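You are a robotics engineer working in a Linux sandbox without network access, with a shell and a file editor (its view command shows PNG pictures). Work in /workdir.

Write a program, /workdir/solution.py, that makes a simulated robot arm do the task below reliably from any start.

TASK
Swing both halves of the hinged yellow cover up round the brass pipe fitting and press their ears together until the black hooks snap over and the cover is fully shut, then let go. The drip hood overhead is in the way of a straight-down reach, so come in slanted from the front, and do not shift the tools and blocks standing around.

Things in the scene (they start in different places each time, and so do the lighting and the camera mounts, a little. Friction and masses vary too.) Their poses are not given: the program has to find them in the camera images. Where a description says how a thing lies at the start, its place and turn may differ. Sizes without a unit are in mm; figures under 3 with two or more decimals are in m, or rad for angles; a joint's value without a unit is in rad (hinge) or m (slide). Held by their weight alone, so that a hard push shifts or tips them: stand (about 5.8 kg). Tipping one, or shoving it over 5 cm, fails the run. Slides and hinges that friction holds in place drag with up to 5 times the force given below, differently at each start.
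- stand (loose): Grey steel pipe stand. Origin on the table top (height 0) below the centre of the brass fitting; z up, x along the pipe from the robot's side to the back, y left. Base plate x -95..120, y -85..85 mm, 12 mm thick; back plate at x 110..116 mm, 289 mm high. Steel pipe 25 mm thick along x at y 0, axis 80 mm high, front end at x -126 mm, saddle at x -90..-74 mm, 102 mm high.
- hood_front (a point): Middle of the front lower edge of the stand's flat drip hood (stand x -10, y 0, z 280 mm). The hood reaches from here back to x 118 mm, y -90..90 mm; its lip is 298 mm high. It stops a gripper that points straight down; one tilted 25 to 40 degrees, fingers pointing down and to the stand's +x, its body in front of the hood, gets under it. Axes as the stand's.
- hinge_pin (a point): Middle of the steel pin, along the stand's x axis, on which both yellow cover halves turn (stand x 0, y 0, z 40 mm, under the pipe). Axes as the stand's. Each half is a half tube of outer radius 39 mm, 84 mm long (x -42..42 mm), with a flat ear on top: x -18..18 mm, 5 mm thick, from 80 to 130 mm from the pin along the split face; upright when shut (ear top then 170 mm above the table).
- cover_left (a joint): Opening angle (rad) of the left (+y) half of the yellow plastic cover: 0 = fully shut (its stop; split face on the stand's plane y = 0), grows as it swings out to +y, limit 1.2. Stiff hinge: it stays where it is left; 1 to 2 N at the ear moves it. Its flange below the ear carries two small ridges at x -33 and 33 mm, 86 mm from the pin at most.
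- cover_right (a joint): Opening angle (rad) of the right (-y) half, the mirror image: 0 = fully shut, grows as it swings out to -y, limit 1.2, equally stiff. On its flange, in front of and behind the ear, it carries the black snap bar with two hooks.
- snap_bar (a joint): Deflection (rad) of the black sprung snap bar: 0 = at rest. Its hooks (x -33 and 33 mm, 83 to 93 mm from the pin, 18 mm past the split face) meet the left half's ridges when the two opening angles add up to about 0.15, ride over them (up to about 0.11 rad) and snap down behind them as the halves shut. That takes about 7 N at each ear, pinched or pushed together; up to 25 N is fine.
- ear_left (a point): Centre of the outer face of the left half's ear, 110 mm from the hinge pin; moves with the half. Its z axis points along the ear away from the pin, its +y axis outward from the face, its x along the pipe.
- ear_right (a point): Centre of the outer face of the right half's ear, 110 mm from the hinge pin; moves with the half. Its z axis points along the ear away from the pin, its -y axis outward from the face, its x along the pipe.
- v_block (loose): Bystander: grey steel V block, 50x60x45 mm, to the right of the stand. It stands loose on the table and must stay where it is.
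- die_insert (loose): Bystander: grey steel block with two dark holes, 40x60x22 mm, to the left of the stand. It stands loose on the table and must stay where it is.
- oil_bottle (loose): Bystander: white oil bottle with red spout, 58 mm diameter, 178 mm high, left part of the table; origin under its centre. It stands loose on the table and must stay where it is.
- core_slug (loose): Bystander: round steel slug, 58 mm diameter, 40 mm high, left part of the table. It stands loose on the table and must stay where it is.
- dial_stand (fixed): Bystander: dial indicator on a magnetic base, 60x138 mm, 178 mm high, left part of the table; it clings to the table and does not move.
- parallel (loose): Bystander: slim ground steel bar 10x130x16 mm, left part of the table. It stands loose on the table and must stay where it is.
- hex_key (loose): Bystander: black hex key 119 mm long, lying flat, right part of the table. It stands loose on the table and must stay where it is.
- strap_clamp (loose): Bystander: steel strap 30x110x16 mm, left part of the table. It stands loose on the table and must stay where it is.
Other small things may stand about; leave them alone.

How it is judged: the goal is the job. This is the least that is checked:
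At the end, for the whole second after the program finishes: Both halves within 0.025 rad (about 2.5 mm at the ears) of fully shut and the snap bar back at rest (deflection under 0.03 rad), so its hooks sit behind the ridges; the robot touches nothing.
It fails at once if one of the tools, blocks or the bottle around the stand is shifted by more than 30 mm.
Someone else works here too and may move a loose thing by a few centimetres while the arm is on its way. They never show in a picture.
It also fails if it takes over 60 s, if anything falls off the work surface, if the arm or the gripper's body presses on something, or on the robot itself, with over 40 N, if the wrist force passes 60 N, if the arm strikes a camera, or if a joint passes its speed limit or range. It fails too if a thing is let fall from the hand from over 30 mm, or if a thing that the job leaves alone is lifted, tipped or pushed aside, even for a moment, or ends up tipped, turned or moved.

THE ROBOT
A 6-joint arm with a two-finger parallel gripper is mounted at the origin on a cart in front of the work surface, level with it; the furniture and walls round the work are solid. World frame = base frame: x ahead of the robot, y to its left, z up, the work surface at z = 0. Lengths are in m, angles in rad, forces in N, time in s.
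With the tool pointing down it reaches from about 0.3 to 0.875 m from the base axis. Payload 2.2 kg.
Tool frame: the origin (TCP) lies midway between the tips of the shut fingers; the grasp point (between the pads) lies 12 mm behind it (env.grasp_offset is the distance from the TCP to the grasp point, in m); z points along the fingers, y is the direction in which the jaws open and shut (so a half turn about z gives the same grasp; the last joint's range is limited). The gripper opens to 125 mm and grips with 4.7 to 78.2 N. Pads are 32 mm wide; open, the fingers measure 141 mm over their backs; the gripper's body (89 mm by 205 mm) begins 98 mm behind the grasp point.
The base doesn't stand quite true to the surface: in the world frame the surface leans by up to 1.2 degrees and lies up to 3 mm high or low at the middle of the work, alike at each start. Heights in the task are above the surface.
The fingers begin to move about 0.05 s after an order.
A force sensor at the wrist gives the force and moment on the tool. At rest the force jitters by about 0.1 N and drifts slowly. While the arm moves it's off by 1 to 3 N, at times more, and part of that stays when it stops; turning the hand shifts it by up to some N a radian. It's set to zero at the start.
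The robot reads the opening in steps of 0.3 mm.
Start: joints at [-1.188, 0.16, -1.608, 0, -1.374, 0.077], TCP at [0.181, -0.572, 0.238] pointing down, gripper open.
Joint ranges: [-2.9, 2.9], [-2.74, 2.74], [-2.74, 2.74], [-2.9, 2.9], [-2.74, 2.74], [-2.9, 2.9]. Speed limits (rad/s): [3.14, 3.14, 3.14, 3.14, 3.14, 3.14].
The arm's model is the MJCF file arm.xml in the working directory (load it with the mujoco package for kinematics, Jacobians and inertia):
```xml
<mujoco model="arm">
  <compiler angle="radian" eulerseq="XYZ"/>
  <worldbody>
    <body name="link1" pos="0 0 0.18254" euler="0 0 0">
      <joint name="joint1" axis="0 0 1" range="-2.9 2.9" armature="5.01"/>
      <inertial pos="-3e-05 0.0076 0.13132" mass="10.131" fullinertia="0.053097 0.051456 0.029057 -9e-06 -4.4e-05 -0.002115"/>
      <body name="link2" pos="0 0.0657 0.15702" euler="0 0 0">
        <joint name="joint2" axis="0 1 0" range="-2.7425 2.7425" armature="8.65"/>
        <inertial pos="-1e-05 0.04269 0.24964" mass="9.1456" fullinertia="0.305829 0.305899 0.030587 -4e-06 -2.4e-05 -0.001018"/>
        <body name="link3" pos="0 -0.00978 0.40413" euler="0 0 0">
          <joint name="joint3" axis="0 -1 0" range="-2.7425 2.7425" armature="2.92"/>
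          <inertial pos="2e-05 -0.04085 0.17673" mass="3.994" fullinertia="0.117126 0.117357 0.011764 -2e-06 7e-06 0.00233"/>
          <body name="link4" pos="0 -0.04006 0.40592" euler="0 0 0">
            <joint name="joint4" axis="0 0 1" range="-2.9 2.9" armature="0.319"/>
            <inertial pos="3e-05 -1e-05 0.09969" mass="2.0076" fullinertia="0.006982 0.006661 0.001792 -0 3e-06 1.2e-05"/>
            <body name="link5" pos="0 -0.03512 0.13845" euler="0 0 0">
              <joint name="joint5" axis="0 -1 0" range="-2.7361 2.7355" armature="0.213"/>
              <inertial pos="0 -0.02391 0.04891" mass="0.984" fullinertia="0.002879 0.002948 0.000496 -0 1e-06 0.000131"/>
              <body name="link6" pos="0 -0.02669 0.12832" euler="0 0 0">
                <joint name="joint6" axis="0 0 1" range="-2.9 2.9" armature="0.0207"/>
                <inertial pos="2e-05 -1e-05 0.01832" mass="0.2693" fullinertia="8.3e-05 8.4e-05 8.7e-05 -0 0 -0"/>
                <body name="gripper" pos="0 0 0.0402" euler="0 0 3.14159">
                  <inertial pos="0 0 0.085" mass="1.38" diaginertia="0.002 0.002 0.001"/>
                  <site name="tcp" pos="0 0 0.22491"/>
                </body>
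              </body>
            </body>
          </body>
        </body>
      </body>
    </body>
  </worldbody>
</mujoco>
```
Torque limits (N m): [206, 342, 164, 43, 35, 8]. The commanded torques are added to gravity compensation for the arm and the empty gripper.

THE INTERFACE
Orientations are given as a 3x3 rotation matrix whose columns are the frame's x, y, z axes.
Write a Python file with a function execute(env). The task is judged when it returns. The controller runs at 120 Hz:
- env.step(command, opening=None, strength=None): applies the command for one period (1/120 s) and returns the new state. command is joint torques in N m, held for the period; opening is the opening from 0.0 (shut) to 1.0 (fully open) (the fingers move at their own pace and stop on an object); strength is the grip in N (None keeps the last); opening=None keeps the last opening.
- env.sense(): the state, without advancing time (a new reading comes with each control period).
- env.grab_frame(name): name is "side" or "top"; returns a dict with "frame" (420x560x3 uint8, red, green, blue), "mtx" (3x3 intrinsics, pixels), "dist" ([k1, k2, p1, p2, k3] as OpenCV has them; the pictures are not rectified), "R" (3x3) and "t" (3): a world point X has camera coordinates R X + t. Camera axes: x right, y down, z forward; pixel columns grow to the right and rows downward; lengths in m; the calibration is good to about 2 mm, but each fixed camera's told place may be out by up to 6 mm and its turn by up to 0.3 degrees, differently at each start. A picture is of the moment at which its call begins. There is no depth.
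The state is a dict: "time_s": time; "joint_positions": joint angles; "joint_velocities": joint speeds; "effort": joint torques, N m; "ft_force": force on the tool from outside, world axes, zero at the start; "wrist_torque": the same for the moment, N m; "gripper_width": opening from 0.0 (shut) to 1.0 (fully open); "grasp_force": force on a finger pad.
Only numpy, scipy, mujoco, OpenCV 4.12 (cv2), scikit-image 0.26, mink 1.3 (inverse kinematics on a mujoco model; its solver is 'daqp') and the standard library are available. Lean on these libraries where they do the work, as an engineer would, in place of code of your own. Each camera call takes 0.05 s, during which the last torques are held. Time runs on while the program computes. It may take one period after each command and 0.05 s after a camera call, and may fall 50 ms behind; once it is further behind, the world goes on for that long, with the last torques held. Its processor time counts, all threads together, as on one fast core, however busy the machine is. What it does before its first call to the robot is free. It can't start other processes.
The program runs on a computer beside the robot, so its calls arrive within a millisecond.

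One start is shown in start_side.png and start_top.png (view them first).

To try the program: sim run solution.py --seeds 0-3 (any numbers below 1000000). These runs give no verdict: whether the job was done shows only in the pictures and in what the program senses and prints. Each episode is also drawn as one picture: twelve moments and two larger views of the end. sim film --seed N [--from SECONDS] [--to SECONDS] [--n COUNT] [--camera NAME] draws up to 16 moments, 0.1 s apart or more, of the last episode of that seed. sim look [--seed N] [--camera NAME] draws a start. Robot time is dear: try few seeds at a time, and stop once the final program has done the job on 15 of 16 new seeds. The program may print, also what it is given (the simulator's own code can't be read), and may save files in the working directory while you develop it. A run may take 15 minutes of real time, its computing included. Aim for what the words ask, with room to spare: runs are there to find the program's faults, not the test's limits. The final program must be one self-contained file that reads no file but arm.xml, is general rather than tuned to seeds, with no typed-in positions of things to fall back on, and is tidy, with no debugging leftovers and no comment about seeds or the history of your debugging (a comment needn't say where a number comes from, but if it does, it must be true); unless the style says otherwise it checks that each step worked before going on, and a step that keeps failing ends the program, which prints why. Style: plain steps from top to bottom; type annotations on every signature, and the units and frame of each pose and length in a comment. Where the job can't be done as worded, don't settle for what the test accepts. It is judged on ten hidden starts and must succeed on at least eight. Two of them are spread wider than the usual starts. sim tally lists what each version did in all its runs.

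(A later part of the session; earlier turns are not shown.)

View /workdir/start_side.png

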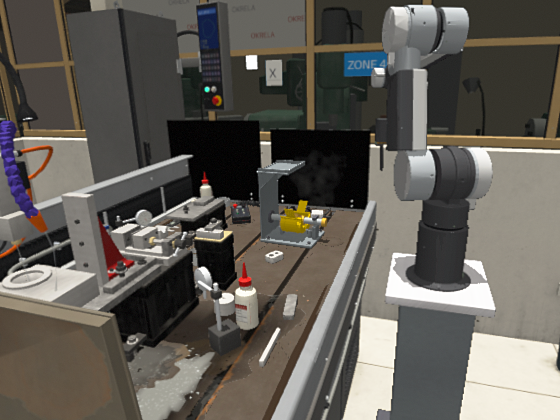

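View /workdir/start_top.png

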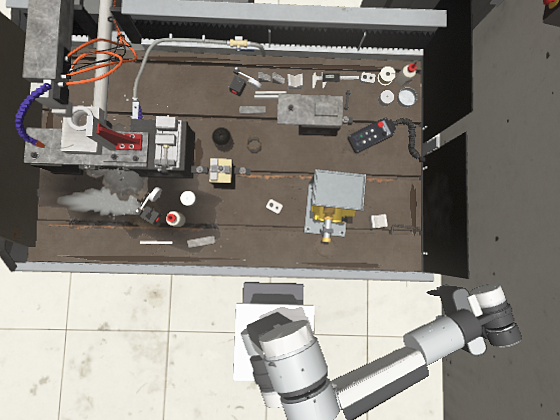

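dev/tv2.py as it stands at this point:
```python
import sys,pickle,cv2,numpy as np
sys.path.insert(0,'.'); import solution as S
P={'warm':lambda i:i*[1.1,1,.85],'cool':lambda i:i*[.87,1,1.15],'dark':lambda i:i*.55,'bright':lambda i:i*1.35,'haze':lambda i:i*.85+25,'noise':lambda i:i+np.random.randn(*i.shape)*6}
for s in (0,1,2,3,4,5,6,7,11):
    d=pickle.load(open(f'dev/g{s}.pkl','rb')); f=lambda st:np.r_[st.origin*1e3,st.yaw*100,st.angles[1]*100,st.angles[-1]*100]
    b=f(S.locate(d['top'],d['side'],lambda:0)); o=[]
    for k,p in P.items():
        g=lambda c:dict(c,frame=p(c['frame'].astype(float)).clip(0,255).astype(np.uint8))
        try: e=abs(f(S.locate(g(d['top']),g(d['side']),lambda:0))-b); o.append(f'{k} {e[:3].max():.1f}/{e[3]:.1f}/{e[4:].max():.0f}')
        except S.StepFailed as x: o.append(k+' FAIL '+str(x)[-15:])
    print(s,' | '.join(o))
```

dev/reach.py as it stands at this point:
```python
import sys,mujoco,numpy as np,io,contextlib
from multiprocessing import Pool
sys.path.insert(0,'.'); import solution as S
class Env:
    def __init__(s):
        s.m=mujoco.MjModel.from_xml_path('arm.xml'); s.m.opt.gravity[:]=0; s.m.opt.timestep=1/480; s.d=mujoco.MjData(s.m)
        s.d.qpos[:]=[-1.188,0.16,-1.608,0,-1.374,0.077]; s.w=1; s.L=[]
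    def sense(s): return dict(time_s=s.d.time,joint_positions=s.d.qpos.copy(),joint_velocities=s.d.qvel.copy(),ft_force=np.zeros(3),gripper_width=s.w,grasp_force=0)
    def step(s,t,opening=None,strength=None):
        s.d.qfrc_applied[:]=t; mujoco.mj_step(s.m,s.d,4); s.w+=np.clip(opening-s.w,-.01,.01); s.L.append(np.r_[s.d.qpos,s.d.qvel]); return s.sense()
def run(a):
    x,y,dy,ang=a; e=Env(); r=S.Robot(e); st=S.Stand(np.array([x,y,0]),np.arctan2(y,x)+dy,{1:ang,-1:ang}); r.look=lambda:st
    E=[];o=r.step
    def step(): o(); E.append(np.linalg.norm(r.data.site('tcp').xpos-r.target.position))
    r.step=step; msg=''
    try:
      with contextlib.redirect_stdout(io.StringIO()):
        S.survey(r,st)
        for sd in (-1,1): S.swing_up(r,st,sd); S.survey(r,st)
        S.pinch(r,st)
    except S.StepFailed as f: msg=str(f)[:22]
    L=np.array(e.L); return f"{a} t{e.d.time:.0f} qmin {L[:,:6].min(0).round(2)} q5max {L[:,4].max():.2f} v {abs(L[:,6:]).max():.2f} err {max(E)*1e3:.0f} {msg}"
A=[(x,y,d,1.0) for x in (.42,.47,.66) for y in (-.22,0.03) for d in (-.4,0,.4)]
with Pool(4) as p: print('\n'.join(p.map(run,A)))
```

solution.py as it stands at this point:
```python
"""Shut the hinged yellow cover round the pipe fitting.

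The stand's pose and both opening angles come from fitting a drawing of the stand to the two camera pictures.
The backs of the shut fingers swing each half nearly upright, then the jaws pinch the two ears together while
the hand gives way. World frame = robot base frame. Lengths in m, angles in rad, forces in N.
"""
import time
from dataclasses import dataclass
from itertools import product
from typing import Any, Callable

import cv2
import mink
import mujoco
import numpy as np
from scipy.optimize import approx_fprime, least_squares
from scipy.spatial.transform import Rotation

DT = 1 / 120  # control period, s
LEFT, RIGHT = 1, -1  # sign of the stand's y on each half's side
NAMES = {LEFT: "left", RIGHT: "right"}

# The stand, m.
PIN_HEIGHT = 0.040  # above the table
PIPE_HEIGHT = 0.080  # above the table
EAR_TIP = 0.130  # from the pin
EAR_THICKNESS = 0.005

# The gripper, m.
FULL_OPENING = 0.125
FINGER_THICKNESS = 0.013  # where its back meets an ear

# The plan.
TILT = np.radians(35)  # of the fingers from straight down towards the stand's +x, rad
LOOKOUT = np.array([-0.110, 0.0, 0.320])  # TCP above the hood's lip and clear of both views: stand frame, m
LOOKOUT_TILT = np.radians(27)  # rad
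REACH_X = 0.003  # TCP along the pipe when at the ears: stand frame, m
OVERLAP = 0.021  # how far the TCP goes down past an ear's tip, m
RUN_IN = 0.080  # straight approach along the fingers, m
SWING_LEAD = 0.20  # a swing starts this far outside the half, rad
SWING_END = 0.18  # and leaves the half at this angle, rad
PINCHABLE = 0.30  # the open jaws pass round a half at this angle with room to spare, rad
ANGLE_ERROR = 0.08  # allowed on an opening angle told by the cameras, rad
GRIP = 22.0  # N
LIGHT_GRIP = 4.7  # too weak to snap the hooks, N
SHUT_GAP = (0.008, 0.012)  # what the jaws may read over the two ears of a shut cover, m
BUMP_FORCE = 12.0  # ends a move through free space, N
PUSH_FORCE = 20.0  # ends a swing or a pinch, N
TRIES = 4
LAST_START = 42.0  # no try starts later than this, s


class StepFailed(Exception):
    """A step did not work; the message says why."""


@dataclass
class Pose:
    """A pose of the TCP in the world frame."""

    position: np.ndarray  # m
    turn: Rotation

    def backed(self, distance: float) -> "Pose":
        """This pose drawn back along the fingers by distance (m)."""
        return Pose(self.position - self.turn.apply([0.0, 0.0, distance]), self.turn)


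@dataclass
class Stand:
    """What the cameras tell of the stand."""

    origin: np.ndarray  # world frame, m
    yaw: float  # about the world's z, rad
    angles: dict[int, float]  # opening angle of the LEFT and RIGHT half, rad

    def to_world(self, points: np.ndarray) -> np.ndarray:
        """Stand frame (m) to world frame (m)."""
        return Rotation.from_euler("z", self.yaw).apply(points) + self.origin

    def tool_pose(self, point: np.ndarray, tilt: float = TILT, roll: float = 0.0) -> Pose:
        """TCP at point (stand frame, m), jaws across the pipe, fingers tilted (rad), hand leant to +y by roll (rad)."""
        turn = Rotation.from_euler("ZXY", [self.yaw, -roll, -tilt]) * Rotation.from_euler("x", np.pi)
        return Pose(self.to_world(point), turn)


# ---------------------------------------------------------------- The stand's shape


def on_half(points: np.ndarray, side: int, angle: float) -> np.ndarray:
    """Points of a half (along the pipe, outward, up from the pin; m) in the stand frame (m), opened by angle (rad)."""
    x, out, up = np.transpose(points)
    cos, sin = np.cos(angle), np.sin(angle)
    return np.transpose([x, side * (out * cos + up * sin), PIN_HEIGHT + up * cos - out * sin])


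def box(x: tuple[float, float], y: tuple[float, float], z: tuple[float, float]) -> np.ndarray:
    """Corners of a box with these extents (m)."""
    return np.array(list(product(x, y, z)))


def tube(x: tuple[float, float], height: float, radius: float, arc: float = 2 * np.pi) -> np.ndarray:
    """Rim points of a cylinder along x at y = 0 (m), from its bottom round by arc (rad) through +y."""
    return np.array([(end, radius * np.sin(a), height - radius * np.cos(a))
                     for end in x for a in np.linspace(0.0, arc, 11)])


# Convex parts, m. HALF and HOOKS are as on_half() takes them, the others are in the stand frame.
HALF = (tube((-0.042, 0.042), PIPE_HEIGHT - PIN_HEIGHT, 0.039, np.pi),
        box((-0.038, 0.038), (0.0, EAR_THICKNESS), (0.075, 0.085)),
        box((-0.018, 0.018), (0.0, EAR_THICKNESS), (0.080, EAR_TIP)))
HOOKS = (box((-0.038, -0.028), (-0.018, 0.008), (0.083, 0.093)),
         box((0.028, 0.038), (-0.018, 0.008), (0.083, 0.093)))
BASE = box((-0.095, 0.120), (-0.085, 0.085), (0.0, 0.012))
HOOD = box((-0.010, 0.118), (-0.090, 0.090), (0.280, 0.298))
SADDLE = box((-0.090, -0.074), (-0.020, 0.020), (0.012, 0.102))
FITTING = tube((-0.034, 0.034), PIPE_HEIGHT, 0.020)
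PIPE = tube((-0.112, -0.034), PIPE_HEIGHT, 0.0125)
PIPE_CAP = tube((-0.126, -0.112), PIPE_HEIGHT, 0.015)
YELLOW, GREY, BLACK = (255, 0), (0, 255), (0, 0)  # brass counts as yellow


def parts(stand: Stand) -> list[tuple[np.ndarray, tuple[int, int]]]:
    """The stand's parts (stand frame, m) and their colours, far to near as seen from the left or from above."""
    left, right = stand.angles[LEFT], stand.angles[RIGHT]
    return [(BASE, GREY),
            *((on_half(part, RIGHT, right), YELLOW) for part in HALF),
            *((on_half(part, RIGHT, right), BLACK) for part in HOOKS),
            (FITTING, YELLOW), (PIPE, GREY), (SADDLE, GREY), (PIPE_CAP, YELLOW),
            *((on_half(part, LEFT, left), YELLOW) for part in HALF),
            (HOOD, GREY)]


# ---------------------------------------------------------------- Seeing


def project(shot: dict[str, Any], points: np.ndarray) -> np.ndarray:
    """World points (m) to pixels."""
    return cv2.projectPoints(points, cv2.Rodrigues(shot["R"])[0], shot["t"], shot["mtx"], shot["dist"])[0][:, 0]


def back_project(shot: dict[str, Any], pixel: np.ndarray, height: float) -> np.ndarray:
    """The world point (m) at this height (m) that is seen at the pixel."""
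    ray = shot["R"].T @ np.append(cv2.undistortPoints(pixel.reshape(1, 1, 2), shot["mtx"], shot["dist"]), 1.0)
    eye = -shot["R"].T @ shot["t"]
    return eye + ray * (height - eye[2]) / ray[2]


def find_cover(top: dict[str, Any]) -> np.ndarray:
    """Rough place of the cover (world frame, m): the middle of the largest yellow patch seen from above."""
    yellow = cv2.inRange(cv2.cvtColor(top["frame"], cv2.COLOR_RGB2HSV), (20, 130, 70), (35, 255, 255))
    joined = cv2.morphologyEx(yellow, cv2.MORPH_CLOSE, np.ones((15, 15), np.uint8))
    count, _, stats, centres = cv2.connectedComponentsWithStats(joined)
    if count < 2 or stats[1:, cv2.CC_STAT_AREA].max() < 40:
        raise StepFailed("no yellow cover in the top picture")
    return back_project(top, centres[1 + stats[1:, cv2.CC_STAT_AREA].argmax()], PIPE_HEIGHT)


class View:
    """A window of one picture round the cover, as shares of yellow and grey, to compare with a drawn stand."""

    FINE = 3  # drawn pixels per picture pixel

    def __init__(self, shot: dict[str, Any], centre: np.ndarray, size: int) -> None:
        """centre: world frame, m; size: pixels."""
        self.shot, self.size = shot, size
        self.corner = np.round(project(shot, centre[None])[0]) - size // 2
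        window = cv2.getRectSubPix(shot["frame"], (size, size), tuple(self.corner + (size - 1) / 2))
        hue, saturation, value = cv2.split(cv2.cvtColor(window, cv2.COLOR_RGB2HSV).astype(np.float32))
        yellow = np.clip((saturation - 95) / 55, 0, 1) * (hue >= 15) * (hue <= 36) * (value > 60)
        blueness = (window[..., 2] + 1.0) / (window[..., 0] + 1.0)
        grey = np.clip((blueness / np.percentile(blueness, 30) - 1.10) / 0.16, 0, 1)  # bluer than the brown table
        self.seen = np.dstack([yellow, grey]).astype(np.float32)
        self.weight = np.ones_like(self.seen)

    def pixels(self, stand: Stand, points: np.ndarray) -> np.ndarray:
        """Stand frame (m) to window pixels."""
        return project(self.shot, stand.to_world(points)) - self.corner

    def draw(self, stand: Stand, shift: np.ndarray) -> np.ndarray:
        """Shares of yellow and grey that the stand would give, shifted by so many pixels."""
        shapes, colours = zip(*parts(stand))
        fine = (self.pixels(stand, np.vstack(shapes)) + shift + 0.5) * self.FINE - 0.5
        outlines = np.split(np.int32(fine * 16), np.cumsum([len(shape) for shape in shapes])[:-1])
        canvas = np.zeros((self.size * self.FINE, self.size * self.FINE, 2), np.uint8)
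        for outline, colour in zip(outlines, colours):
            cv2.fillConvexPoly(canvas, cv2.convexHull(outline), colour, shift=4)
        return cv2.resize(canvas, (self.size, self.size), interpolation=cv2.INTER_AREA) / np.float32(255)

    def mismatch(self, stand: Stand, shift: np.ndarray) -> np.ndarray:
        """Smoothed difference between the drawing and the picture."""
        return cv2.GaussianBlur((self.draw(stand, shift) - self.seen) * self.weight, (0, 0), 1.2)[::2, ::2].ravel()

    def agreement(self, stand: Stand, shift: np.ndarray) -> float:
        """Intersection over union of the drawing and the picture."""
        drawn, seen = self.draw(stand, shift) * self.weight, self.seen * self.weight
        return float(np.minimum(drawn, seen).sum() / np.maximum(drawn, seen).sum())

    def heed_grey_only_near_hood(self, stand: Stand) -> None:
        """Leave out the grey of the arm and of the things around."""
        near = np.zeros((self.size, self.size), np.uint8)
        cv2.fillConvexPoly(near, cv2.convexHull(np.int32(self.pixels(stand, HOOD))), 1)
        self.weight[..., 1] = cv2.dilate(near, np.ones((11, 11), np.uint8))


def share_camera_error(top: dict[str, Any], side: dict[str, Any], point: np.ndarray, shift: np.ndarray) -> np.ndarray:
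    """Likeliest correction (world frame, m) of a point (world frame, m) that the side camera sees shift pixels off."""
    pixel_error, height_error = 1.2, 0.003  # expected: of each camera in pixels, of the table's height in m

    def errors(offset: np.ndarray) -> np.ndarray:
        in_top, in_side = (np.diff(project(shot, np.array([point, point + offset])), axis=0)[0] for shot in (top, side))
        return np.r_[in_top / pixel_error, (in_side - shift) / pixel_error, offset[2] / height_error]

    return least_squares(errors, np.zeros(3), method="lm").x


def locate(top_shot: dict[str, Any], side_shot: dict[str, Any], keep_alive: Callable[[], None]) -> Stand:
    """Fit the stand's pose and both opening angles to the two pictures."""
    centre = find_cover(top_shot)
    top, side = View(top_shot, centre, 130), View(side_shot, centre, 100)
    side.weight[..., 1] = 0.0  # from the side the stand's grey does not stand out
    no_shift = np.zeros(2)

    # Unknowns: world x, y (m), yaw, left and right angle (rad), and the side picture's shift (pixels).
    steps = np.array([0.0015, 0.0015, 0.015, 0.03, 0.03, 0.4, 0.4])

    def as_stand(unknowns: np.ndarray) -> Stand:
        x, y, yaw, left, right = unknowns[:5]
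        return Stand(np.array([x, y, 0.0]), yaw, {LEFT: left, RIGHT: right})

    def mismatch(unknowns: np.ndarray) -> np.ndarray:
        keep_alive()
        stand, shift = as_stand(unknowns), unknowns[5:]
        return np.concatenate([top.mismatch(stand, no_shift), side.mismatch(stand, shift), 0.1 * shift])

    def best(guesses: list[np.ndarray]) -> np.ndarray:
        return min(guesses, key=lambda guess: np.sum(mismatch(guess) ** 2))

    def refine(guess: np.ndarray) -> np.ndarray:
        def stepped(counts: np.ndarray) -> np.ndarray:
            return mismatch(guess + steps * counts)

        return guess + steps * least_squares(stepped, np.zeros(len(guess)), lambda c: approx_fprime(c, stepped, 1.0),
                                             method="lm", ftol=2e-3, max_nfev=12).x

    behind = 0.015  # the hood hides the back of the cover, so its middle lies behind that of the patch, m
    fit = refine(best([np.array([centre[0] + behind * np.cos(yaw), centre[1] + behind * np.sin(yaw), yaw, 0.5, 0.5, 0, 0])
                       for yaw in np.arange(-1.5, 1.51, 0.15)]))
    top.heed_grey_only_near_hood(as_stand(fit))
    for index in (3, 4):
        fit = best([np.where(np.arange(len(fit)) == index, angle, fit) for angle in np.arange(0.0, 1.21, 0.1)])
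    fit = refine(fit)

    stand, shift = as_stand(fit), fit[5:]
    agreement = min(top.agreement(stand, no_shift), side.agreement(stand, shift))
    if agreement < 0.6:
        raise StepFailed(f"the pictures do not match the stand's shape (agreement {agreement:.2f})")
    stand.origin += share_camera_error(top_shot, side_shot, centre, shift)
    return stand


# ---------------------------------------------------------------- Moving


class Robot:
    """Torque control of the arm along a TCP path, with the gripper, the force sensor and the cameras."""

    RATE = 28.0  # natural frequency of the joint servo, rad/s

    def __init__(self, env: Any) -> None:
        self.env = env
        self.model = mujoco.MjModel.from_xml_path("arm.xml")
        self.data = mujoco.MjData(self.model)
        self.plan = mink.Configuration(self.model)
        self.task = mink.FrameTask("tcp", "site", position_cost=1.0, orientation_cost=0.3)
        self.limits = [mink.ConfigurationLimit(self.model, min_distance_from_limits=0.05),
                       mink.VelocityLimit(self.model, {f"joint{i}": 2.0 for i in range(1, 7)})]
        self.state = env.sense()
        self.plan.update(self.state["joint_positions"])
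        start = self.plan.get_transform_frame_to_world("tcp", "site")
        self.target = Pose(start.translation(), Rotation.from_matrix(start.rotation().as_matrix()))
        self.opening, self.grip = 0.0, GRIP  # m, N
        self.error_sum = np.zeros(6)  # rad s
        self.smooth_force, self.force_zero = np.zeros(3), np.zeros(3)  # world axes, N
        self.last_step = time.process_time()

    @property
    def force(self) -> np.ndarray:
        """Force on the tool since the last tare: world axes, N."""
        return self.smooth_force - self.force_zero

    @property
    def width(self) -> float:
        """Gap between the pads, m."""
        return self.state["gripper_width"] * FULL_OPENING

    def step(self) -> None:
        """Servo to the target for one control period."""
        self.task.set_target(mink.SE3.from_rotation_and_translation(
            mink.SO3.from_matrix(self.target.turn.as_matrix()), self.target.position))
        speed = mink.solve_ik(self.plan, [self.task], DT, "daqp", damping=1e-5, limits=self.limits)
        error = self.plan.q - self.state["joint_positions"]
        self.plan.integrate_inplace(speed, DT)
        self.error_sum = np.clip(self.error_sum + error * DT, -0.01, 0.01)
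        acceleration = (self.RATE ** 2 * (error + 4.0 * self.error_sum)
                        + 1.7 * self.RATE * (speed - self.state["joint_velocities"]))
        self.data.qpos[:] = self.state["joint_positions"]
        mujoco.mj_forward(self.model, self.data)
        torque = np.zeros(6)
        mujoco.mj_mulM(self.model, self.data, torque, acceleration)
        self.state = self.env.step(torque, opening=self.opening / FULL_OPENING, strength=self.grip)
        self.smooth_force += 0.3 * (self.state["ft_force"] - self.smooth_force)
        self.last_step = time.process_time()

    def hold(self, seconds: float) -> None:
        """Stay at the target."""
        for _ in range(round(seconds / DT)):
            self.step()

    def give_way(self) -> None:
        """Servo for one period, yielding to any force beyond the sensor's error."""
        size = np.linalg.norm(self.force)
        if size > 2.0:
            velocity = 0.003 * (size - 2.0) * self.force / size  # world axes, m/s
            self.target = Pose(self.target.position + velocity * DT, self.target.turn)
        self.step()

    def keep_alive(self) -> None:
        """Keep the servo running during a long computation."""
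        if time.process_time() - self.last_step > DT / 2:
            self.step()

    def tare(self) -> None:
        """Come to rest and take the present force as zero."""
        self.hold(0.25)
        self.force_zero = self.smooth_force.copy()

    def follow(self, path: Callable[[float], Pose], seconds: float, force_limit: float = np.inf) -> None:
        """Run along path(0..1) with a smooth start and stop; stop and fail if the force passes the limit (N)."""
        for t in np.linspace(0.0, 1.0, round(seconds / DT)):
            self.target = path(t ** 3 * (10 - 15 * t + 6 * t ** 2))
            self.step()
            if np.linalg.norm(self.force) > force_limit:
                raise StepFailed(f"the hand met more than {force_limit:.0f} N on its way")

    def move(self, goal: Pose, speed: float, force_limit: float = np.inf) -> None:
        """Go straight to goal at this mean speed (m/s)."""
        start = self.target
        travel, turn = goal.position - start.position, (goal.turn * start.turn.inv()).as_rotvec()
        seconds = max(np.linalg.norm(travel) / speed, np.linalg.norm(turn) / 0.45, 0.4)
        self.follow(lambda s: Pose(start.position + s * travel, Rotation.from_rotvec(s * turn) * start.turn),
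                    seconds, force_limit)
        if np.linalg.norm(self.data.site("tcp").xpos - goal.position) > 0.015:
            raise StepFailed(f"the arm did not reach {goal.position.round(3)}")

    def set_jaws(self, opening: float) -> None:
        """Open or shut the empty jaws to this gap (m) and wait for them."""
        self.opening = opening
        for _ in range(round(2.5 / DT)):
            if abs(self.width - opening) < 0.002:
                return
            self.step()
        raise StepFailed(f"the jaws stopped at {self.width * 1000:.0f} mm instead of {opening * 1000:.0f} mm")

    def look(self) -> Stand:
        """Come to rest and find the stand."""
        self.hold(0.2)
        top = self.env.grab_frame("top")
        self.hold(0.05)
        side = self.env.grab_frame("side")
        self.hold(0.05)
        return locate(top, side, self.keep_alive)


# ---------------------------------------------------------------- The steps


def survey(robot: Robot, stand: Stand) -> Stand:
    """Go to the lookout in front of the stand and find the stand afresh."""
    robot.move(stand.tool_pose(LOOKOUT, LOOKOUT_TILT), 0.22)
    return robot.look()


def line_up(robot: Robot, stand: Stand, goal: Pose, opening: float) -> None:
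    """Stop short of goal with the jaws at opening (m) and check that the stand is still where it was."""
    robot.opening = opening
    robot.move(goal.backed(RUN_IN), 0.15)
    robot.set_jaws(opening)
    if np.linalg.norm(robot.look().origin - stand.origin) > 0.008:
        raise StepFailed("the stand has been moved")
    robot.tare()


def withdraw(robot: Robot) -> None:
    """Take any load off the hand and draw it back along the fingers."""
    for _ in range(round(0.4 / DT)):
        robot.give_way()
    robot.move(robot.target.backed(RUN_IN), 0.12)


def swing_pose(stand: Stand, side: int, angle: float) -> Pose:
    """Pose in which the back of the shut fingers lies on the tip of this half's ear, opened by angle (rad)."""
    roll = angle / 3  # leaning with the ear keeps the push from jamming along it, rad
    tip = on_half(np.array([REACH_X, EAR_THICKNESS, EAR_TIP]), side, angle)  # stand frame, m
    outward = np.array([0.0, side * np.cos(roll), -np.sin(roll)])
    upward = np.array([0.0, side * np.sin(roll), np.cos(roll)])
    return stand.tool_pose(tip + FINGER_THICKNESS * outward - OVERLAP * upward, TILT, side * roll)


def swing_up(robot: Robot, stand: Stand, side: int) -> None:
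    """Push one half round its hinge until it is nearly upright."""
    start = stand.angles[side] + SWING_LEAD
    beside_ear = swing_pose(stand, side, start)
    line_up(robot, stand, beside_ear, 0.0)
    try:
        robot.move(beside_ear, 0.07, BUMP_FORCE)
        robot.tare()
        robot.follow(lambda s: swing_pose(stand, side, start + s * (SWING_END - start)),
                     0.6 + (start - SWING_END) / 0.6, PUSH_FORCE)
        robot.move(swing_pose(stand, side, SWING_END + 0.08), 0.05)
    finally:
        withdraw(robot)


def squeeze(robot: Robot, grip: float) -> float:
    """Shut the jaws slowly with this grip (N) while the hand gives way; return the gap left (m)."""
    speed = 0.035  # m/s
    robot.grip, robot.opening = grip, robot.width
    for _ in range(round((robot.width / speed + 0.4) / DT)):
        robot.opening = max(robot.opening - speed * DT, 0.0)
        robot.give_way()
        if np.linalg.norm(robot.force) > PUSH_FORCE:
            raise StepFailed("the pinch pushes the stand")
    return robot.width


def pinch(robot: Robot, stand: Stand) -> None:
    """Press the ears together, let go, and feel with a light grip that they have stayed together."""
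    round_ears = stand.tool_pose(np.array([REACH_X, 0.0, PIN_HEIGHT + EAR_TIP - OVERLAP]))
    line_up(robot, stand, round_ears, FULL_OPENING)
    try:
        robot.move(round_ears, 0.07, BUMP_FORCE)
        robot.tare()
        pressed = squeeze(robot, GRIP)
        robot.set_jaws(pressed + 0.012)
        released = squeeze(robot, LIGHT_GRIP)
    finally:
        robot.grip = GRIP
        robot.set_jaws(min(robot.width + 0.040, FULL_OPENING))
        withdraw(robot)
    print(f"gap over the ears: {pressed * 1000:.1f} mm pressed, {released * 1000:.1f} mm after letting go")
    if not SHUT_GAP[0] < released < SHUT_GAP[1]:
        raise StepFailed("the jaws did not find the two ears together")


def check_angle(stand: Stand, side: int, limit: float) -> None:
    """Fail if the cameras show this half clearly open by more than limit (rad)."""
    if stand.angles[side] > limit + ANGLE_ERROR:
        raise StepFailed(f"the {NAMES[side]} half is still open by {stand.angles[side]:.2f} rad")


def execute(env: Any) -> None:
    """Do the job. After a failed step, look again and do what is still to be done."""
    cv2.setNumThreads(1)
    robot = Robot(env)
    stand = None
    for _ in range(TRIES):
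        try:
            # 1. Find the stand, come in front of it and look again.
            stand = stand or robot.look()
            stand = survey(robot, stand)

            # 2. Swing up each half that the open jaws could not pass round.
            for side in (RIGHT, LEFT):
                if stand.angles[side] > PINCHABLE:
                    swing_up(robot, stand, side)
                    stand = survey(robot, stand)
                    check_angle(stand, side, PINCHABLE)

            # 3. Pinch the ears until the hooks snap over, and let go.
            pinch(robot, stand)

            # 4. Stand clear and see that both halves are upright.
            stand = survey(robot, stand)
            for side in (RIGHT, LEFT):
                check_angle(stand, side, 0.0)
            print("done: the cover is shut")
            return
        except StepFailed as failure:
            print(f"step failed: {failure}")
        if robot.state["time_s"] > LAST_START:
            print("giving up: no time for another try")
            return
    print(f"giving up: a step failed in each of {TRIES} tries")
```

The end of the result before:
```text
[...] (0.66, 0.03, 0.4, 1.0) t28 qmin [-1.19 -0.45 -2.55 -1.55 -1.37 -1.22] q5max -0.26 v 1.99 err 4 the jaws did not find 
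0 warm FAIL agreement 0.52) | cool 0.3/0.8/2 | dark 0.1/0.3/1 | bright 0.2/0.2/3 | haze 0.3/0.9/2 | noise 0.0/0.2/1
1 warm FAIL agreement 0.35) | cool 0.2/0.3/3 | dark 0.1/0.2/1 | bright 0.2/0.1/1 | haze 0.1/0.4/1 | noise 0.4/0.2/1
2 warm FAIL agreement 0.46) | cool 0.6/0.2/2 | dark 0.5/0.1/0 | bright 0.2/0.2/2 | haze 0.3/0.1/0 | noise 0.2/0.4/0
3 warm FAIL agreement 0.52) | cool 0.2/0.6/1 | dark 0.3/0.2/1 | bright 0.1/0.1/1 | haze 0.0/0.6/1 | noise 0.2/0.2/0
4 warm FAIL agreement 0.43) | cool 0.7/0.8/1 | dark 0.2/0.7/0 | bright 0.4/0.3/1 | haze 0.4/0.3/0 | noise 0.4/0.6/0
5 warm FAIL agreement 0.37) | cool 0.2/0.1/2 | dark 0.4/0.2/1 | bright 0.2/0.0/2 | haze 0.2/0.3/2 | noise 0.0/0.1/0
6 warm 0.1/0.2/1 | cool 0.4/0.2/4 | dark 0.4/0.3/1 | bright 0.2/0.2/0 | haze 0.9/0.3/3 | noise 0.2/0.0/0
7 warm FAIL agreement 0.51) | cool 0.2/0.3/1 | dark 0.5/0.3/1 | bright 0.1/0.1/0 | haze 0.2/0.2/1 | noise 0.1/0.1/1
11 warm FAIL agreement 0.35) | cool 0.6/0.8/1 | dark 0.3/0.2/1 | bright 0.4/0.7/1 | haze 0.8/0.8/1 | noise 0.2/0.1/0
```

```bash
cd /workdir; python - <<'E'
s=open('solution.py').read()
s=s.replace('''        self.task = mink.FrameTask("tcp", "site", position_cost=1.0, orientation_cost=0.3)''','''        # With the elbow folded to its limit, the hand gives up a little of its tilt rather than its position.
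        self.task = mink.FrameTask("tcp", "site", position_cost=1.0, orientation_cost=0.08)''')
s=s.replace('''def find_cover(''','''def white_balanced(shot: dict[str, Any]) -> dict[str, Any]:
    """The shot with the tint of the lighting taken out."""
    means = np.array(cv2.mean(shot["frame"])[:3])
    return {**shot, "frame": cv2.transform(shot["frame"], np.diag(means.mean() / means))}


def find_cover(''')
s=s.replace('''    centre = find_cover(top_shot)
''','''    top_shot, side_shot = white_balanced(top_shot), white_balanced(side_shot)
    centre = find_cover(top_shot)
''')
s=s.replace("(saturation - 95) / 55","(saturation - 80) / 55").replace("(20, 130, 70), (35, 255, 255)","(20, 115, 70), (36, 255, 255)")
s=s.replace("PIN_HEIGHT + up * cos","PIN_HEIGHT + up * cos")
s=s.replace('''    fit = refine(best([np.array([centre[0] + behind * np.cos(yaw), centre[1] + behind * np.sin(yaw), yaw, 0.5, 0.5, 0, 0])
                       for yaw in np.arange(-1.5, 1.51, 0.15)]))''','''    fit = best([np.array([centre[0] + behind * np.cos(yaw), centre[1] + behind * np.sin(yaw), yaw, 0.5, 0.5, 0, 0])
                for yaw in np.arange(-1.5, 1.51, 0.15)])
    fit = refine(fit)''')
open('solution.py','w').write(s)
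E
OMP_NUM_THREADS=1 python dev/reach.py | head -12;OMP_NUM_THREADS=1 python dev/tv2.py
cat > dev/tv3.py <<'E'
import sys,pickle,glob,cv2,numpy as np
sys.path.insert(0,'.'); import solution as S
ag=S.View.agreement; A=[]
def a(*x): A.append(ag(*x)); return A[-1]
S.View.agreement=a
for f in sorted(glob.glob('dev/log_*.pkl')):
    L,SH=pickle.load(open(f,'rb')); A.clear(); R=[]
    for t,s,_ in SH:
        st=S.locate(t,s,lambda:0); R.append(np.r_[st.origin*1e3,st.yaw*100,st.angles[1],st.angles[-1]])
    R=np.array(R); h=cv2.cvtColor(S.white_balanced(SH[0][0])['frame'],cv2.COLOR_RGB2HSV)
    m=cv2.inRange(h,(20,115,70),(36,255,255)); k,l,q,c=cv2.connectedComponentsWithStats(cv2.morphologyEx(m,cv2.MORPH_CLOSE,np.ones((15,15),np.uint8)))
    print(f,np.ptp(R[:,:4],axis=0).round(1),R[-1,4:].round(2),round(min(A),2),np.sort(q[1:,4])[::-1][:3],np.median(h[m>0],axis=0),np.median(h[130:160,290:400].reshape(-1,3),axis=0))
E
OMP_NUM_THREADS=1 python dev/tv3.py
```

```text
(0.42, -0.22, -0.4, 1.0) t26 qmin [-1.25 -1.25 -2.7  -0.87 -1.43 -0.68] q5max -0.59 v 2.08 err 4 the jaws did not find 
(0.42, -0.22, 0, 1.0) t26 qmin [-1.34 -1.05 -2.66 -1.06 -1.37 -1.25] q5max -0.64 v 1.65 err 4 the jaws did not find 
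(0.42, -0.22, 0.4, 1.0) t27 qmin [-1.25 -1.24 -2.7  -0.87 -1.38 -1.42] q5max -0.65 v 1.96 err 4 the jaws did not find 
(0.42, 0.03, -0.4, 1.0) t27 qmin [-1.19 -1.45 -2.7  -0.84 -1.59 -0.83] q5max -0.85 v 2.13 err 5 the jaws did not find 
(0.42, 0.03, 0, 1.0) t27 qmin [-1.19 -1.31 -2.7  -0.98 -1.5  -1.3 ] q5max -0.79 v 1.86 err 4 the jaws did not find 
(0.42, 0.03, 0.4, 1.0) t28 qmin [-1.19 -1.47 -2.7  -0.77 -1.52 -1.48] q5max -0.87 v 2.08 err 5 the jaws did not find 
(0.47, -0.22, -0.4, 1.0) t26 qmin [-1.19 -1.03 -2.69 -0.89 -1.37 -0.7 ] q5max -0.44 v 1.97 err 4 the jaws did not find 
(0.47, -0.22, 0, 1.0) t26 qmin [-1.21 -0.89 -2.57 -1.11 -1.37 -1.2 ] q5max -0.55 v 1.58 err 4 the jaws did not find 
(0.47, -0.22, 0.4, 1.0) t27 qmin [-1.19 -1.03 -2.7  -1.04 -1.37 -1.38] q5max -0.49 v 1.85 err 4 the jaws did not find 
(0.47, 0.03, -0.4, 1.0) t27 qmin [-1.19 -1.27 -2.7  -0.87 -1.46 -0.68] q5max -0.61 v 2.09 err 4 the jaws did not find 
(0.47, 0.03, 0, 1.0) t27 qmin [-1.19 -1.07 -2.67 -1.06 -1.41 -1.25] q5max -0.65 v 1.65 err 4 the jaws did not find 
(0.47, 0.03, 0.4, 1.0) t28 qmin [-1.19 -1.26 -2.7  -0.86 -1.43 -1.43] q5max -0.67 v 1.97 err 4 the jaws did not find 
0 warm 0.2/0.4/0 | cool 0.2/0.2/0 | dark 0.5/0.0/1 | bright 0.1/0.1/1 | haze 0.5/0.2/1 | noise 0.1/0.4/0
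1 warm 0.1/0.1/1 | cool 0.0/0.0/0 | dark 0.1/0.2/1 | bright 0.1/0.2/1 | haze 0.1/0.4/2 | noise 0.2/0.0/0
2 warm 0.1/0.0/0 | cool 0.5/0.3/0 | dark 0.2/0.0/0 | bright 0.4/0.6/0 | haze 0.6/0.6/0 | noise 0.8/0.2/1
3 warm 0.0/0.1/0 | cool 0.1/0.2/0 | dark 0.3/0.3/0 | bright 0.0/0.1/2 | haze 0.1/0.1/1 | noise 0.5/0.3/1
4 warm 0.1/0.0/0 | cool 0.1/0.5/0 | dark 0.1/0.5/0 | bright 0.2/0.2/1 | haze 0.4/0.1/0 | noise 0.4/0.1/0
5 warm 0.1/0.1/0 | cool 0.1/0.2/0 | dark 0.7/0.4/3 | bright 0.5/0.1/1 | haze 0.1/0.2/1 | noise 0.1/0.0/0
6 warm 0.2/0.1/0 | cool 0.1/0.1/0 | dark 0.5/0.0/1 | bright 0.0/0.2/0 | haze 0.3/0.0/2 | noise 0.3/0.2/0
7 warm 0.2/0.1/0 | cool 0.1/0.0/0 | dark 0.7/0.4/1 | bright 0.2/0.1/0 | haze 0.1/0.0/1 | noise 0.2/0.2/0
11 warm 0.2/0.1/1 | cool 0.2/0.2/0 | dark 0.3/0.3/0 | bright 0.2/0.1/1 | haze 0.3/0.5/1 | noise 0.2/0.1/0
dev/log_27290.pkl [0.4 1.5 0.6 1.5] [-0.06 -0.04] 0.9 [420   6] [ 25. 154. 157.] [13. 38. 99.]
dev/log_27615.pkl [0.9 1.2 0.5 1.2] [-0.04  0.03] 0.83 [446  27] [ 24. 150. 203.] [13. 35. 99.]
dev/log_29637.pkl [0.6 0.8 0.2 1.2] [-0.04 -0.03] 0.87 [428  36] [ 24. 154. 190.] [ 15.   45.5 121. ]
dev/log_33555.pkl [0.6 1.1 0.2 1.1] [-0.05 -0.  ] 0.87 [664  42] [ 25. 143. 216.] [13. 35. 97.]
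dev/log_38798.pkl [0.9 1.4 0.4 1.7] [-0.06  0.01] 0.87 [538  22] [ 24. 155. 177.] [ 12.  39. 102.]
```

```bash
cd /workdir; python dev/mk.py; sim run dev/run.py --seeds 20-24 | grep -v "guarded(12) Fmax [12]\.\|drawn"
```

```text
seed 20: ran (31.86 s)
  peaks (forces smoothed over 0.04 s; joint_speed as a share of its limit): {'wrist_N': 9.92, 'joint_speed': 0.5}
  printed:
      0.92  0.92  t=0.6 look [ 0.5327 -0.1115  0.0011] -0.184 [0.74 0.48]
      0.92  0.92  t=3.9 look [ 0.5327 -0.1115  0.0011] -0.182 [0.74 0.48]
      0.92  0.92  t=5.7 look [ 0.5327 -0.1115  0.001 ] -0.181 [0.74 0.48]
      t=8.8 guarded(20) Fmax 4.0 err 0.5
      0.92  0.91  t=11.5 look [ 0.5329 -0.1118  0.0012] -0.18 [0.74 0.27]
      0.91  0.73  t=13.6 look [ 0.5318 -0.1107  0.0006] -0.19 [0.73 0.32]
      t=17.1 guarded(20) Fmax 10.2 err 0.1
      0.92  0.91  t=19.9 look [ 0.5333 -0.1115  0.001 ] -0.176 [0.11 0.28]
      0.91  0.91  t=21.3 look [ 0.5333 -0.1115  0.001 ] -0.176 [0.11 0.28]
      t=26.9 squeeze Fmax 5.8 Fend [ 0.6  0.2 -1.4] grasp 21.9 shift 4.9
      t=28.0 squeeze Fmax 1.8 Fend [-0.9 -1.6  0.2] grasp 4.7 shift 0.2
    gap over the ears: 9.4 mm pressed, 10.7 mm after letting go
      0.92  0.91  t=30.6 look [ 0.5333 -0.1118  0.0007] -0.172 [-0.03 -0.  ]
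    done: the cover is shut
      qmin [-1.19 -0.8  -2.52 -1.03 -1.37 -0.83] qmax [ 0.56  0.17 -1.62  0.71 -0.51  1.29]
      /workdir/dev/log_6541.pkl
seed 21: ran (33.13 s)
  peaks (forces smoothed over 0.04 s; joint_speed as a share of its limit): {'wrist_N': 9.31, 'joint_speed': 0.5}
  printed:
      0.91  0.90  t=0.6 look [ 5.917e-01 -2.536e-01  4.000e-04] 0.073 [0.76 0.79]
      0.91  0.90  t=4.3 look [ 5.917e-01 -2.534e-01  4.000e-04] 0.074 [0.77 0.79]
      0.91  0.88  t=6.5 look [ 5.917e-01 -2.533e-01  4.000e-04] 0.073 [0.77 0.79]
      t=10.0 guarded(20) Fmax 3.8 err 0.2
      0.91  0.91  t=12.7 look [ 5.918e-01 -2.525e-01  1.000e-04] 0.074 [0.74 0.2 ]
      0.91  0.80  t=14.9 look [ 5.921e-01 -2.524e-01 -1.000e-04] 0.075 [0.73 0.18]
      t=18.4 guarded(20) Fmax 9.4 err 0.3
      0.92  0.91  t=21.1 look [ 5.921e-01 -2.521e-01  1.000e-04] 0.073 [0.11 0.2 ]
      0.91  0.91  t=22.5 look [ 5.921e-01 -2.514e-01  1.000e-04] 0.069 [0.07 0.21]
      t=28.1 squeeze Fmax 8.4 Fend [ 1.9 -1.   0.2] grasp 21.9 shift -6.7
      t=29.2 squeeze Fmax 4.2 Fend [-1.5  2.7 -0.7] grasp 4.7 shift -0.7
    gap over the ears: 9.7 mm pressed, 11.0 mm after letting go
      0.92  0.88  t=31.8 look [ 5.923e-01 -2.514e-01 -5.000e-04] 0.071 [-0.14  0.07]
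    done: the cover is shut
      qmin [-1.19 -0.51 -2.55 -0.84 -1.37 -1.25] qmax [-0.    0.45 -1.62  0.8  -0.22  0.51]
      /workdir/dev/log_2209.pkl
seed 22: ran (31.39 s)
  peaks (forces smoothed over 0.04 s; joint_speed as a share of its limit): {'wrist_N': 7.68, 'joint_speed': 0.49}
  printed:
      0.92  0.92  t=0.6 look [ 5.342e-01 -1.644e-01  1.000e-04] -0.102 [0.57 0.44]
      0.92  0.92  t=3.9 look [ 5.341e-01 -1.645e-01  1.000e-04] -0.101 [0.58 0.44]
      0.92  0.92  t=5.7 look [ 0.5341 -0.1644  0.    ] -0.101 [0.57 0.43]
      t=8.7 guarded(20) Fmax 5.2 err 0.7
      0.93  0.92  t=11.4 look [ 5.341e-01 -1.645e-01  1.000e-04] -0.101 [0.57 0.23]
      0.92  0.78  t=13.3 look [ 5.341e-01 -1.638e-01 -4.000e-04] -0.103 [0.56 0.25]
      t=16.6 guarded(20) Fmax 5.1 err 0.9
      0.93  0.92  t=19.3 look [ 0.5346 -0.1641 -0.    ] -0.101 [0.14 0.24]
      0.92  0.91  t=20.8 look [ 5.347e-01 -1.640e-01 -1.000e-04] -0.101 [0.12 0.24]
      t=26.4 squeeze Fmax 7.8 Fend [-1.8  1.  -1.7] grasp 21.9 shift 0.8
      t=27.5 squeeze Fmax 3.9 Fend [0.2 1.1 1.2] grasp 4.7 shift 1.1
    gap over the ears: 9.4 mm pressed, 10.7 mm after letting go
      0.92  0.89  t=30.1 look [ 5.348e-01 -1.637e-01 -3.000e-04] -0.103 [-0.05 -0.01]
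    done: the cover is shut
      qmin [-1.19 -0.76 -2.58 -0.88 -1.37 -1.03] qmax [ 0.32  0.17 -1.62  0.75 -0.47  0.92]
      /workdir/dev/log_17915.pkl
seed 23: ran (31.87 s)
  peaks (forces smoothed over 0.04 s; joint_speed as a share of its limit): {'wrist_N': 5.09, 'joint_speed': 0.49}
  printed:
      0.92  0.93  t=0.6 look [ 0.5432 -0.0578 -0.0006] 0.089 [0.63 0.43]
      0.92  0.93  t=4.4 look [ 0.5432 -0.0577 -0.0006] 0.088 [0.63 0.43]
      0.92  0.93  t=6.2 look [ 0.5433 -0.0577 -0.0006] 0.088 [0.62 0.43]
      t=9.2 guarded(20) Fmax 3.3 err 0.4
      0.92  0.93  t=11.9 look [ 0.5433 -0.0578 -0.0007] 0.089 [0.62 0.22]
      0.92  0.85  t=13.8 look [ 0.5439 -0.058  -0.0009] 0.095 [0.62 0.17]
      t=17.1 guarded(20) Fmax 3.8 err 0.7
      0.93  0.92  t=19.8 look [ 0.5436 -0.0569 -0.0009] 0.086 [0.11 0.27]
      0.92  0.92  t=21.3 look [ 0.5438 -0.0571 -0.0009] 0.092 [0.11 0.27]
      t=26.9 squeeze Fmax 4.8 Fend [-2.9  0.8 -1.5] grasp 22.0 shift -0.3
      t=28.1 squeeze Fmax 3.7 Fend [ 1.8  0.5 -0.9] grasp 4.7 shift 1.2
    gap over the ears: 9.4 mm pressed, 10.7 mm after letting go
      0.92  0.90  t=30.6 look [ 0.5434 -0.0577 -0.0012] 0.098 [-0.04  0.01]
    done: the cover is shut
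      qmin [-1.19 -0.81 -2.61 -0.92 -1.37 -1.03] qmax [ 0.57  0.17 -1.62  0.75 -0.48  0.99]
      /workdir/dev/log_14692.pkl
seed 24: ran (31.14 s)
  peaks (forces smoothed over 0.04 s; joint_speed as a share of its limit): {'wrist_N': 8.78, 'joint_speed': 0.51}
  printed:
      0.92  0.91  t=0.6 look [ 0.5302 -0.1093  0.0026] -0.183 [0.47 0.52]
      0.92  0.91  t=3.8 look [ 0.5302 -0.1091  0.0026] -0.185 [0.47 0.52]
      0.92  0.91  t=5.6 look [ 0.5302 -0.1094  0.0026] -0.185 [0.47 0.51]
      t=8.7 guarded(20) Fmax 5.7 err 0.3
      0.92  0.90  t=11.4 look [ 0.5301 -0.1094  0.0026] -0.186 [0.47 0.16]
      0.92  0.82  t=13.3 look [ 0.5299 -0.1089  0.0022] -0.19 [0.46 0.21]
      t=16.4 guarded(20) Fmax 8.5 err 0.8
      0.92  0.90  t=19.1 look [ 0.5306 -0.1089  0.0025] -0.188 [0.21 0.18]
      0.92  0.90  t=20.6 look [ 0.5305 -0.1091  0.0025] -0.186 [0.21 0.17]
      t=26.2 squeeze Fmax 9.2 Fend [-1.5  0.4 -2.8] grasp 21.9 shift -8.5
      t=27.3 squeeze Fmax 4.3 Fend [ 2.2 -0.8  0.4] grasp 4.7 shift 0.1
    gap over the ears: 9.4 mm pressed, 10.7 mm after letting go
      0.92  0.89  t=29.8 look [ 0.5305 -0.1095  0.0022] -0.177 [-0.05 -0.02]
    done: the cover is shut
      qmin [-1.19 -0.81 -2.52 -0.86 -1.37 -0.85] qmax [ 0.47  0.17 -1.62  0.73 -0.52  1.1 ]
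      /workdir/dev/log_40205.pkl
5 run
```

```bash
cd /workdir; python - <<'E'
s=open('solution.py').read()
def rep(a,b):
    global s
    assert s.count(a)==1,a
    s=s.replace(a,b)
rep('''    angles: dict[int, float]  # opening angle of the LEFT and RIGHT half, rad
''','''    angles: dict[int, float]  # opening angle of the LEFT and RIGHT half, rad
    top_shot: dict[str, Any]  # the picture from above in which it was found
''')
rep("return Stand(np.array([x, y, 0.0]), yaw, {LEFT: left, RIGHT: right})","return Stand(np.array([x, y, 0.0]), yaw, {LEFT: left, RIGHT: right}, top_shot)")
rep("SADDLE = box","HOOD_REAR = box((0.050, 0.118), (-0.090, 0.090), (0.280, 0.298))  # out of the arm's way as seen from above\nSADDLE = box")
a=s.index("    def heed_grey_only_near_hood"); b=s.index("def share_camera_error")
s=s[:a]+'''    def near(self, stand: Stand, part: np.ndarray) -> np.ndarray:
        """Mask of the pixels on or next to a convex part (stand frame, m)."""
        mask = np.zeros((self.size, self.size), np.uint8)
        cv2.fillConvexPoly(mask, cv2.convexHull(np.int32(self.pixels(stand, part))), 1)
        return cv2.dilate(mask, np.ones((11, 11), np.uint8))


'''+s[b:]
rep("    top.heed_grey_only_near_hood(as_stand(fit))\n","    top.weight[..., 1] = top.near(as_stand(fit), HOOD)  # leaves out the grey of the arm and of the things around\n")
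rep("    top_shot, side_shot = white_balanced(top_shot), white_balanced(side_shot)\n","")
rep('''    return stand


# ---------------------------------------------------------------- Moving''','''    return stand


def has_moved(stand: Stand, top_shot: dict[str, Any]) -> bool:
    """Whether the hood lies elsewhere in this picture from above than in the one in which the stand was found."""
    reach = 16  # of the search, pixels
    before, now = (View(shot, stand.to_world(HOOD_REAR.mean(axis=0)), 120) for shot in (stand.top_shot, top_shot))
    inner = np.s_[reach:-reach, reach:-reach]
    misfit = cv2.matchTemplate(now.seen[..., 1], before.seen[..., 1][inner], cv2.TM_SQDIFF,
                               mask=before.near(stand, HOOD_REAR)[inner])
    return bool(np.linalg.norm(np.subtract(cv2.minMaxLoc(misfit)[2], reach)) > 1.5)


# ---------------------------------------------------------------- Moving''')
a=s.index("    def look(self)"); b=s.index("# ---------------------------------------------------------------- The steps")
s=s[:a]+'''    def picture(self, camera: str) -> dict[str, Any]:
        """Come to rest and take a white-balanced picture."""
        self.hold(0.15)
        shot = self.env.grab_frame(camera)
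        self.hold(0.05)
        return white_balanced(shot)

    def look(self) -> Stand:
        """Find the stand."""
        return locate(self.picture("top"), self.picture("side"), self.keep_alive)


'''+s[b:]
rep('''def line_up(''','''def check_unmoved(robot: Robot, stand: Stand) -> None:
    """Fail if the stand is no longer where it was found."""
    if has_moved(stand, robot.picture("top")):
        raise StepFailed("the stand has been moved")


def line_up(''')
rep('''    if np.linalg.norm(robot.look().origin - stand.origin) > 0.008:
        raise StepFailed("the stand has been moved")
    robot.tare()
''','''    check_unmoved(robot, stand)
    robot.tare()


def run_in(robot: Robot, stand: Stand, goal: Pose) -> None:
    """Come in slanted to goal, feeling for a bump, and check the stand once more."""
    robot.move(goal, 0.07, BUMP_FORCE)
    check_unmoved(robot, stand)
    robot.tare()
''')
rep('''        robot.move(beside_ear, 0.07, BUMP_FORCE)
        robot.tare()
''','''        run_in(robot, stand, beside_ear)
''')
rep('''        robot.move(round_ears, 0.07, BUMP_FORCE)
        robot.tare()
''','''        run_in(robot, stand, round_ears)
''')
rep("self.hold(0.25)\n        self.force_zero","self.hold(0.15)\n        self.force_zero")
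a=s.index("def check_angle"); b=s.index("def execute")
s=s[:a]+s[b:]
rep('''                    check_angle(stand, side, PINCHABLE)
''','''                    if stand.angles[side] > PINCHABLE + ANGLE_ERROR:
                        raise StepFailed(f"the {NAMES[side]} half is still open by {stand.angles[side]:.2f} rad")
''')
rep('''            for side in (RIGHT, LEFT):
                check_angle(stand, side, 0.0)
''','''            if sum(stand.angles.values()) > ANGLE_ERROR:
                raise StepFailed(f"the cover still looks open by {sum(stand.angles.values()):.2f} rad")
''')
rep("see that both halves are upright","see that the halves are together")
rep("ANGLE_ERROR = 0.08","ANGLE_ERROR = 0.10")
open('solution.py','w').write(s)
r=open('dev/reach.py').read()
r=r.replace("{1:ang,-1:ang}); r.look=lambda:st","{1:ang,-1:ang},None); r.look=lambda:st; S.check_unmoved=lambda *a:0")
r=r.replace("A=[(x,y,d,1.0) for x in (.42,.47,.66) for y in (-.22,0.03) for d in (-.4,0,.4)]","A=[(x,y,d,.9) for x,y in ((.6,-.28),(.66,-.28),(.66,.05),(.47,-.28)) for d in (-.6,-.3,.45,.65)]")
open('dev/reach.py','w').write(r)
E
OMP_NUM_THREADS=1 python dev/reach.py
cat > dev/tv4.py <<'E'
import sys,pickle,glob,time,numpy as np
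sys.path.insert(0,'.'); import solution as S
W=S.white_balanced
for f in sorted(glob.glob('dev/log_*.pkl')):
    L,SH=pickle.load(open(f,'rb')); st=S.locate(W(SH[1][0]),W(SH[1][1]),lambda:0); t=time.time()
    r=[int(S.has_moved(st,W(x[0]))) for x in SH]; t=(time.time()-t)/len(r)
    c=SH[2][0]; print(r,[int(S.has_moved(st,W(dict(c,t=c['t']+c['R']@np.array([d*np.cos(a),d*np.sin(a),0]))))) for d in (.01,.03,.07) for a in (0,1.6,3.1,4.7)],round(t*1e3))
E
OMP_NUM_THREADS=1 python dev/tv4.py
```

```text
(0.6, -0.28, -0.6, 0.9) t25 qmin [-1.19 -0.48 -2.56 -0.81 -1.37  0.08] q5max -0.10 v 1.34 err 4 the jaws did not find 
(0.6, -0.28, -0.3, 0.9) t25 qmin [-1.19 -0.44 -2.32 -0.95 -1.37 -0.67] q5max -0.35 v 1.75 err 4 the jaws did not find 
(0.6, -0.28, 0.45, 0.9) t26 qmin [-1.19 -0.45 -2.55 -1.38 -1.37 -1.23] q5max -0.21 v 2.01 err 4 the jaws did not find 
(0.6, -0.28, 0.65, 0.9) t26 qmin [-1.19 -0.48 -2.58 -0.69 -1.37 -1.31] q5max -0.08 v 1.71 err 4 the jaws did not find 
(0.66, -0.28, -0.6, 0.9) t26 qmin [-1.19 -0.3  -2.43 -0.8  -1.37  0.08] q5max -0.08 v 1.35 err 4 the jaws did not find 
(0.66, -0.28, -0.3, 0.9) t26 qmin [-1.19 -0.28 -2.19 -0.93 -1.37 -0.6 ] q5max -0.34 v 1.66 err 4 the jaws did not find 
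(0.66, -0.28, 0.45, 0.9) t26 qmin [-1.19 -0.28 -2.43 -1.39 -1.37 -1.16] q5max -0.19 v 2.04 err 4 the jaws did not find 
(0.66, -0.28, 0.65, 0.9) t27 qmin [-1.19 -0.3  -2.45 -0.52 -1.37 -1.25] q5max -0.07 v 1.52 err 4 the jaws did not find 
(0.66, 0.05, -0.6, 0.9) t27 qmin [-1.19 -0.54 -2.56 -0.81 -1.37  0.08] q5max -0.10 v 1.34 err 4 the jaws did not find 
(0.66, 0.05, -0.3, 0.9) t26 qmin [-1.19 -0.58 -2.32 -0.95 -1.37 -0.67] q5max -0.35 v 1.75 err 4 the jaws did not find 
(0.66, 0.05, 0.45, 0.9) t27 qmin [-1.19 -0.45 -2.55 -1.38 -1.37 -1.23] q5max -0.21 v 2.01 err 4 the jaws did not find 
(0.66, 0.05, 0.65, 0.9) t28 qmin [-1.19 -0.49 -2.59 -0.69 -1.37 -1.31] q5max -0.08 v 1.71 err 4 the jaws did not find 
(0.47, -0.28, -0.6, 0.9) t25 qmin [-1.19 -0.97 -2.7  -0.81 -1.37  0.08] q5max -0.29 v 1.74 err 4 the jaws did not find 
(0.47, -0.28, -0.3, 0.9) t25 qmin [-1.19 -0.84 -2.55 -0.94 -1.37 -0.75] q5max -0.44 v 1.88 err 4 the jaws did not find 
(0.47, -0.28, 0.45, 0.9) t26 qmin [-1.19 -0.91 -2.7  -0.95 -1.37 -1.35] q5max -0.38 v 1.80 err 4 the jaws did not find 
(0.47, -0.28, 0.65, 0.9) t26 qmin [-1.19 -1.   -2.7  -0.15 -1.37 -1.42] q5max -0.35 v 1.56 err 4 the jaws did not find 
[0, 0, 0, 0, 0, 0, 0, 0] [1, 1, 1, 1, 1, 1, 1, 1, 1, 1, 1, 1] 3
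[0, 0, 0, 0, 0, 0, 0, 0] [1, 1, 1, 1, 1, 1, 1, 1, 1, 1, 1, 1] 3
[0, 0, 0, 0, 0, 0, 0, 0] [1, 1, 1, 1, 1, 1, 1, 1, 1, 1, 1, 1] 3
[0, 0, 0, 0, 0, 0, 0, 0] [1, 1, 1, 1, 1, 1, 1, 1, 1, 1, 1, 1] 3
[0, 0, 0, 0, 0, 0, 0, 0] [1, 1, 1, 1, 1, 1, 1, 1, 1, 1, 1, 1] 3
[0, 0, 0, 0, 0, 0, 0, 0] [1, 1, 1, 1, 1, 1, 1, 1, 1, 1, 1, 1] 3
[0, 0, 0, 0, 0, 0, 0, 0] [1, 1, 1, 1, 1, 1, 1, 1, 1, 1, 1, 1] 3
[0, 0, 0, 0, 0, 0, 0, 0] [1, 1, 1, 1, 1, 1, 1, 1, 1, 1, 1, 1] 3
[0, 0, 0, 0, 0, 0, 0, 0] [1, 1, 1, 1, 1, 1, 1, 1, 1, 1, 1, 1] 3
[0, 0, 0, 0, 0, 0, 0, 0] [1, 1, 1, 1, 1, 1, 1, 1, 1, 1, 1, 1] 3
```

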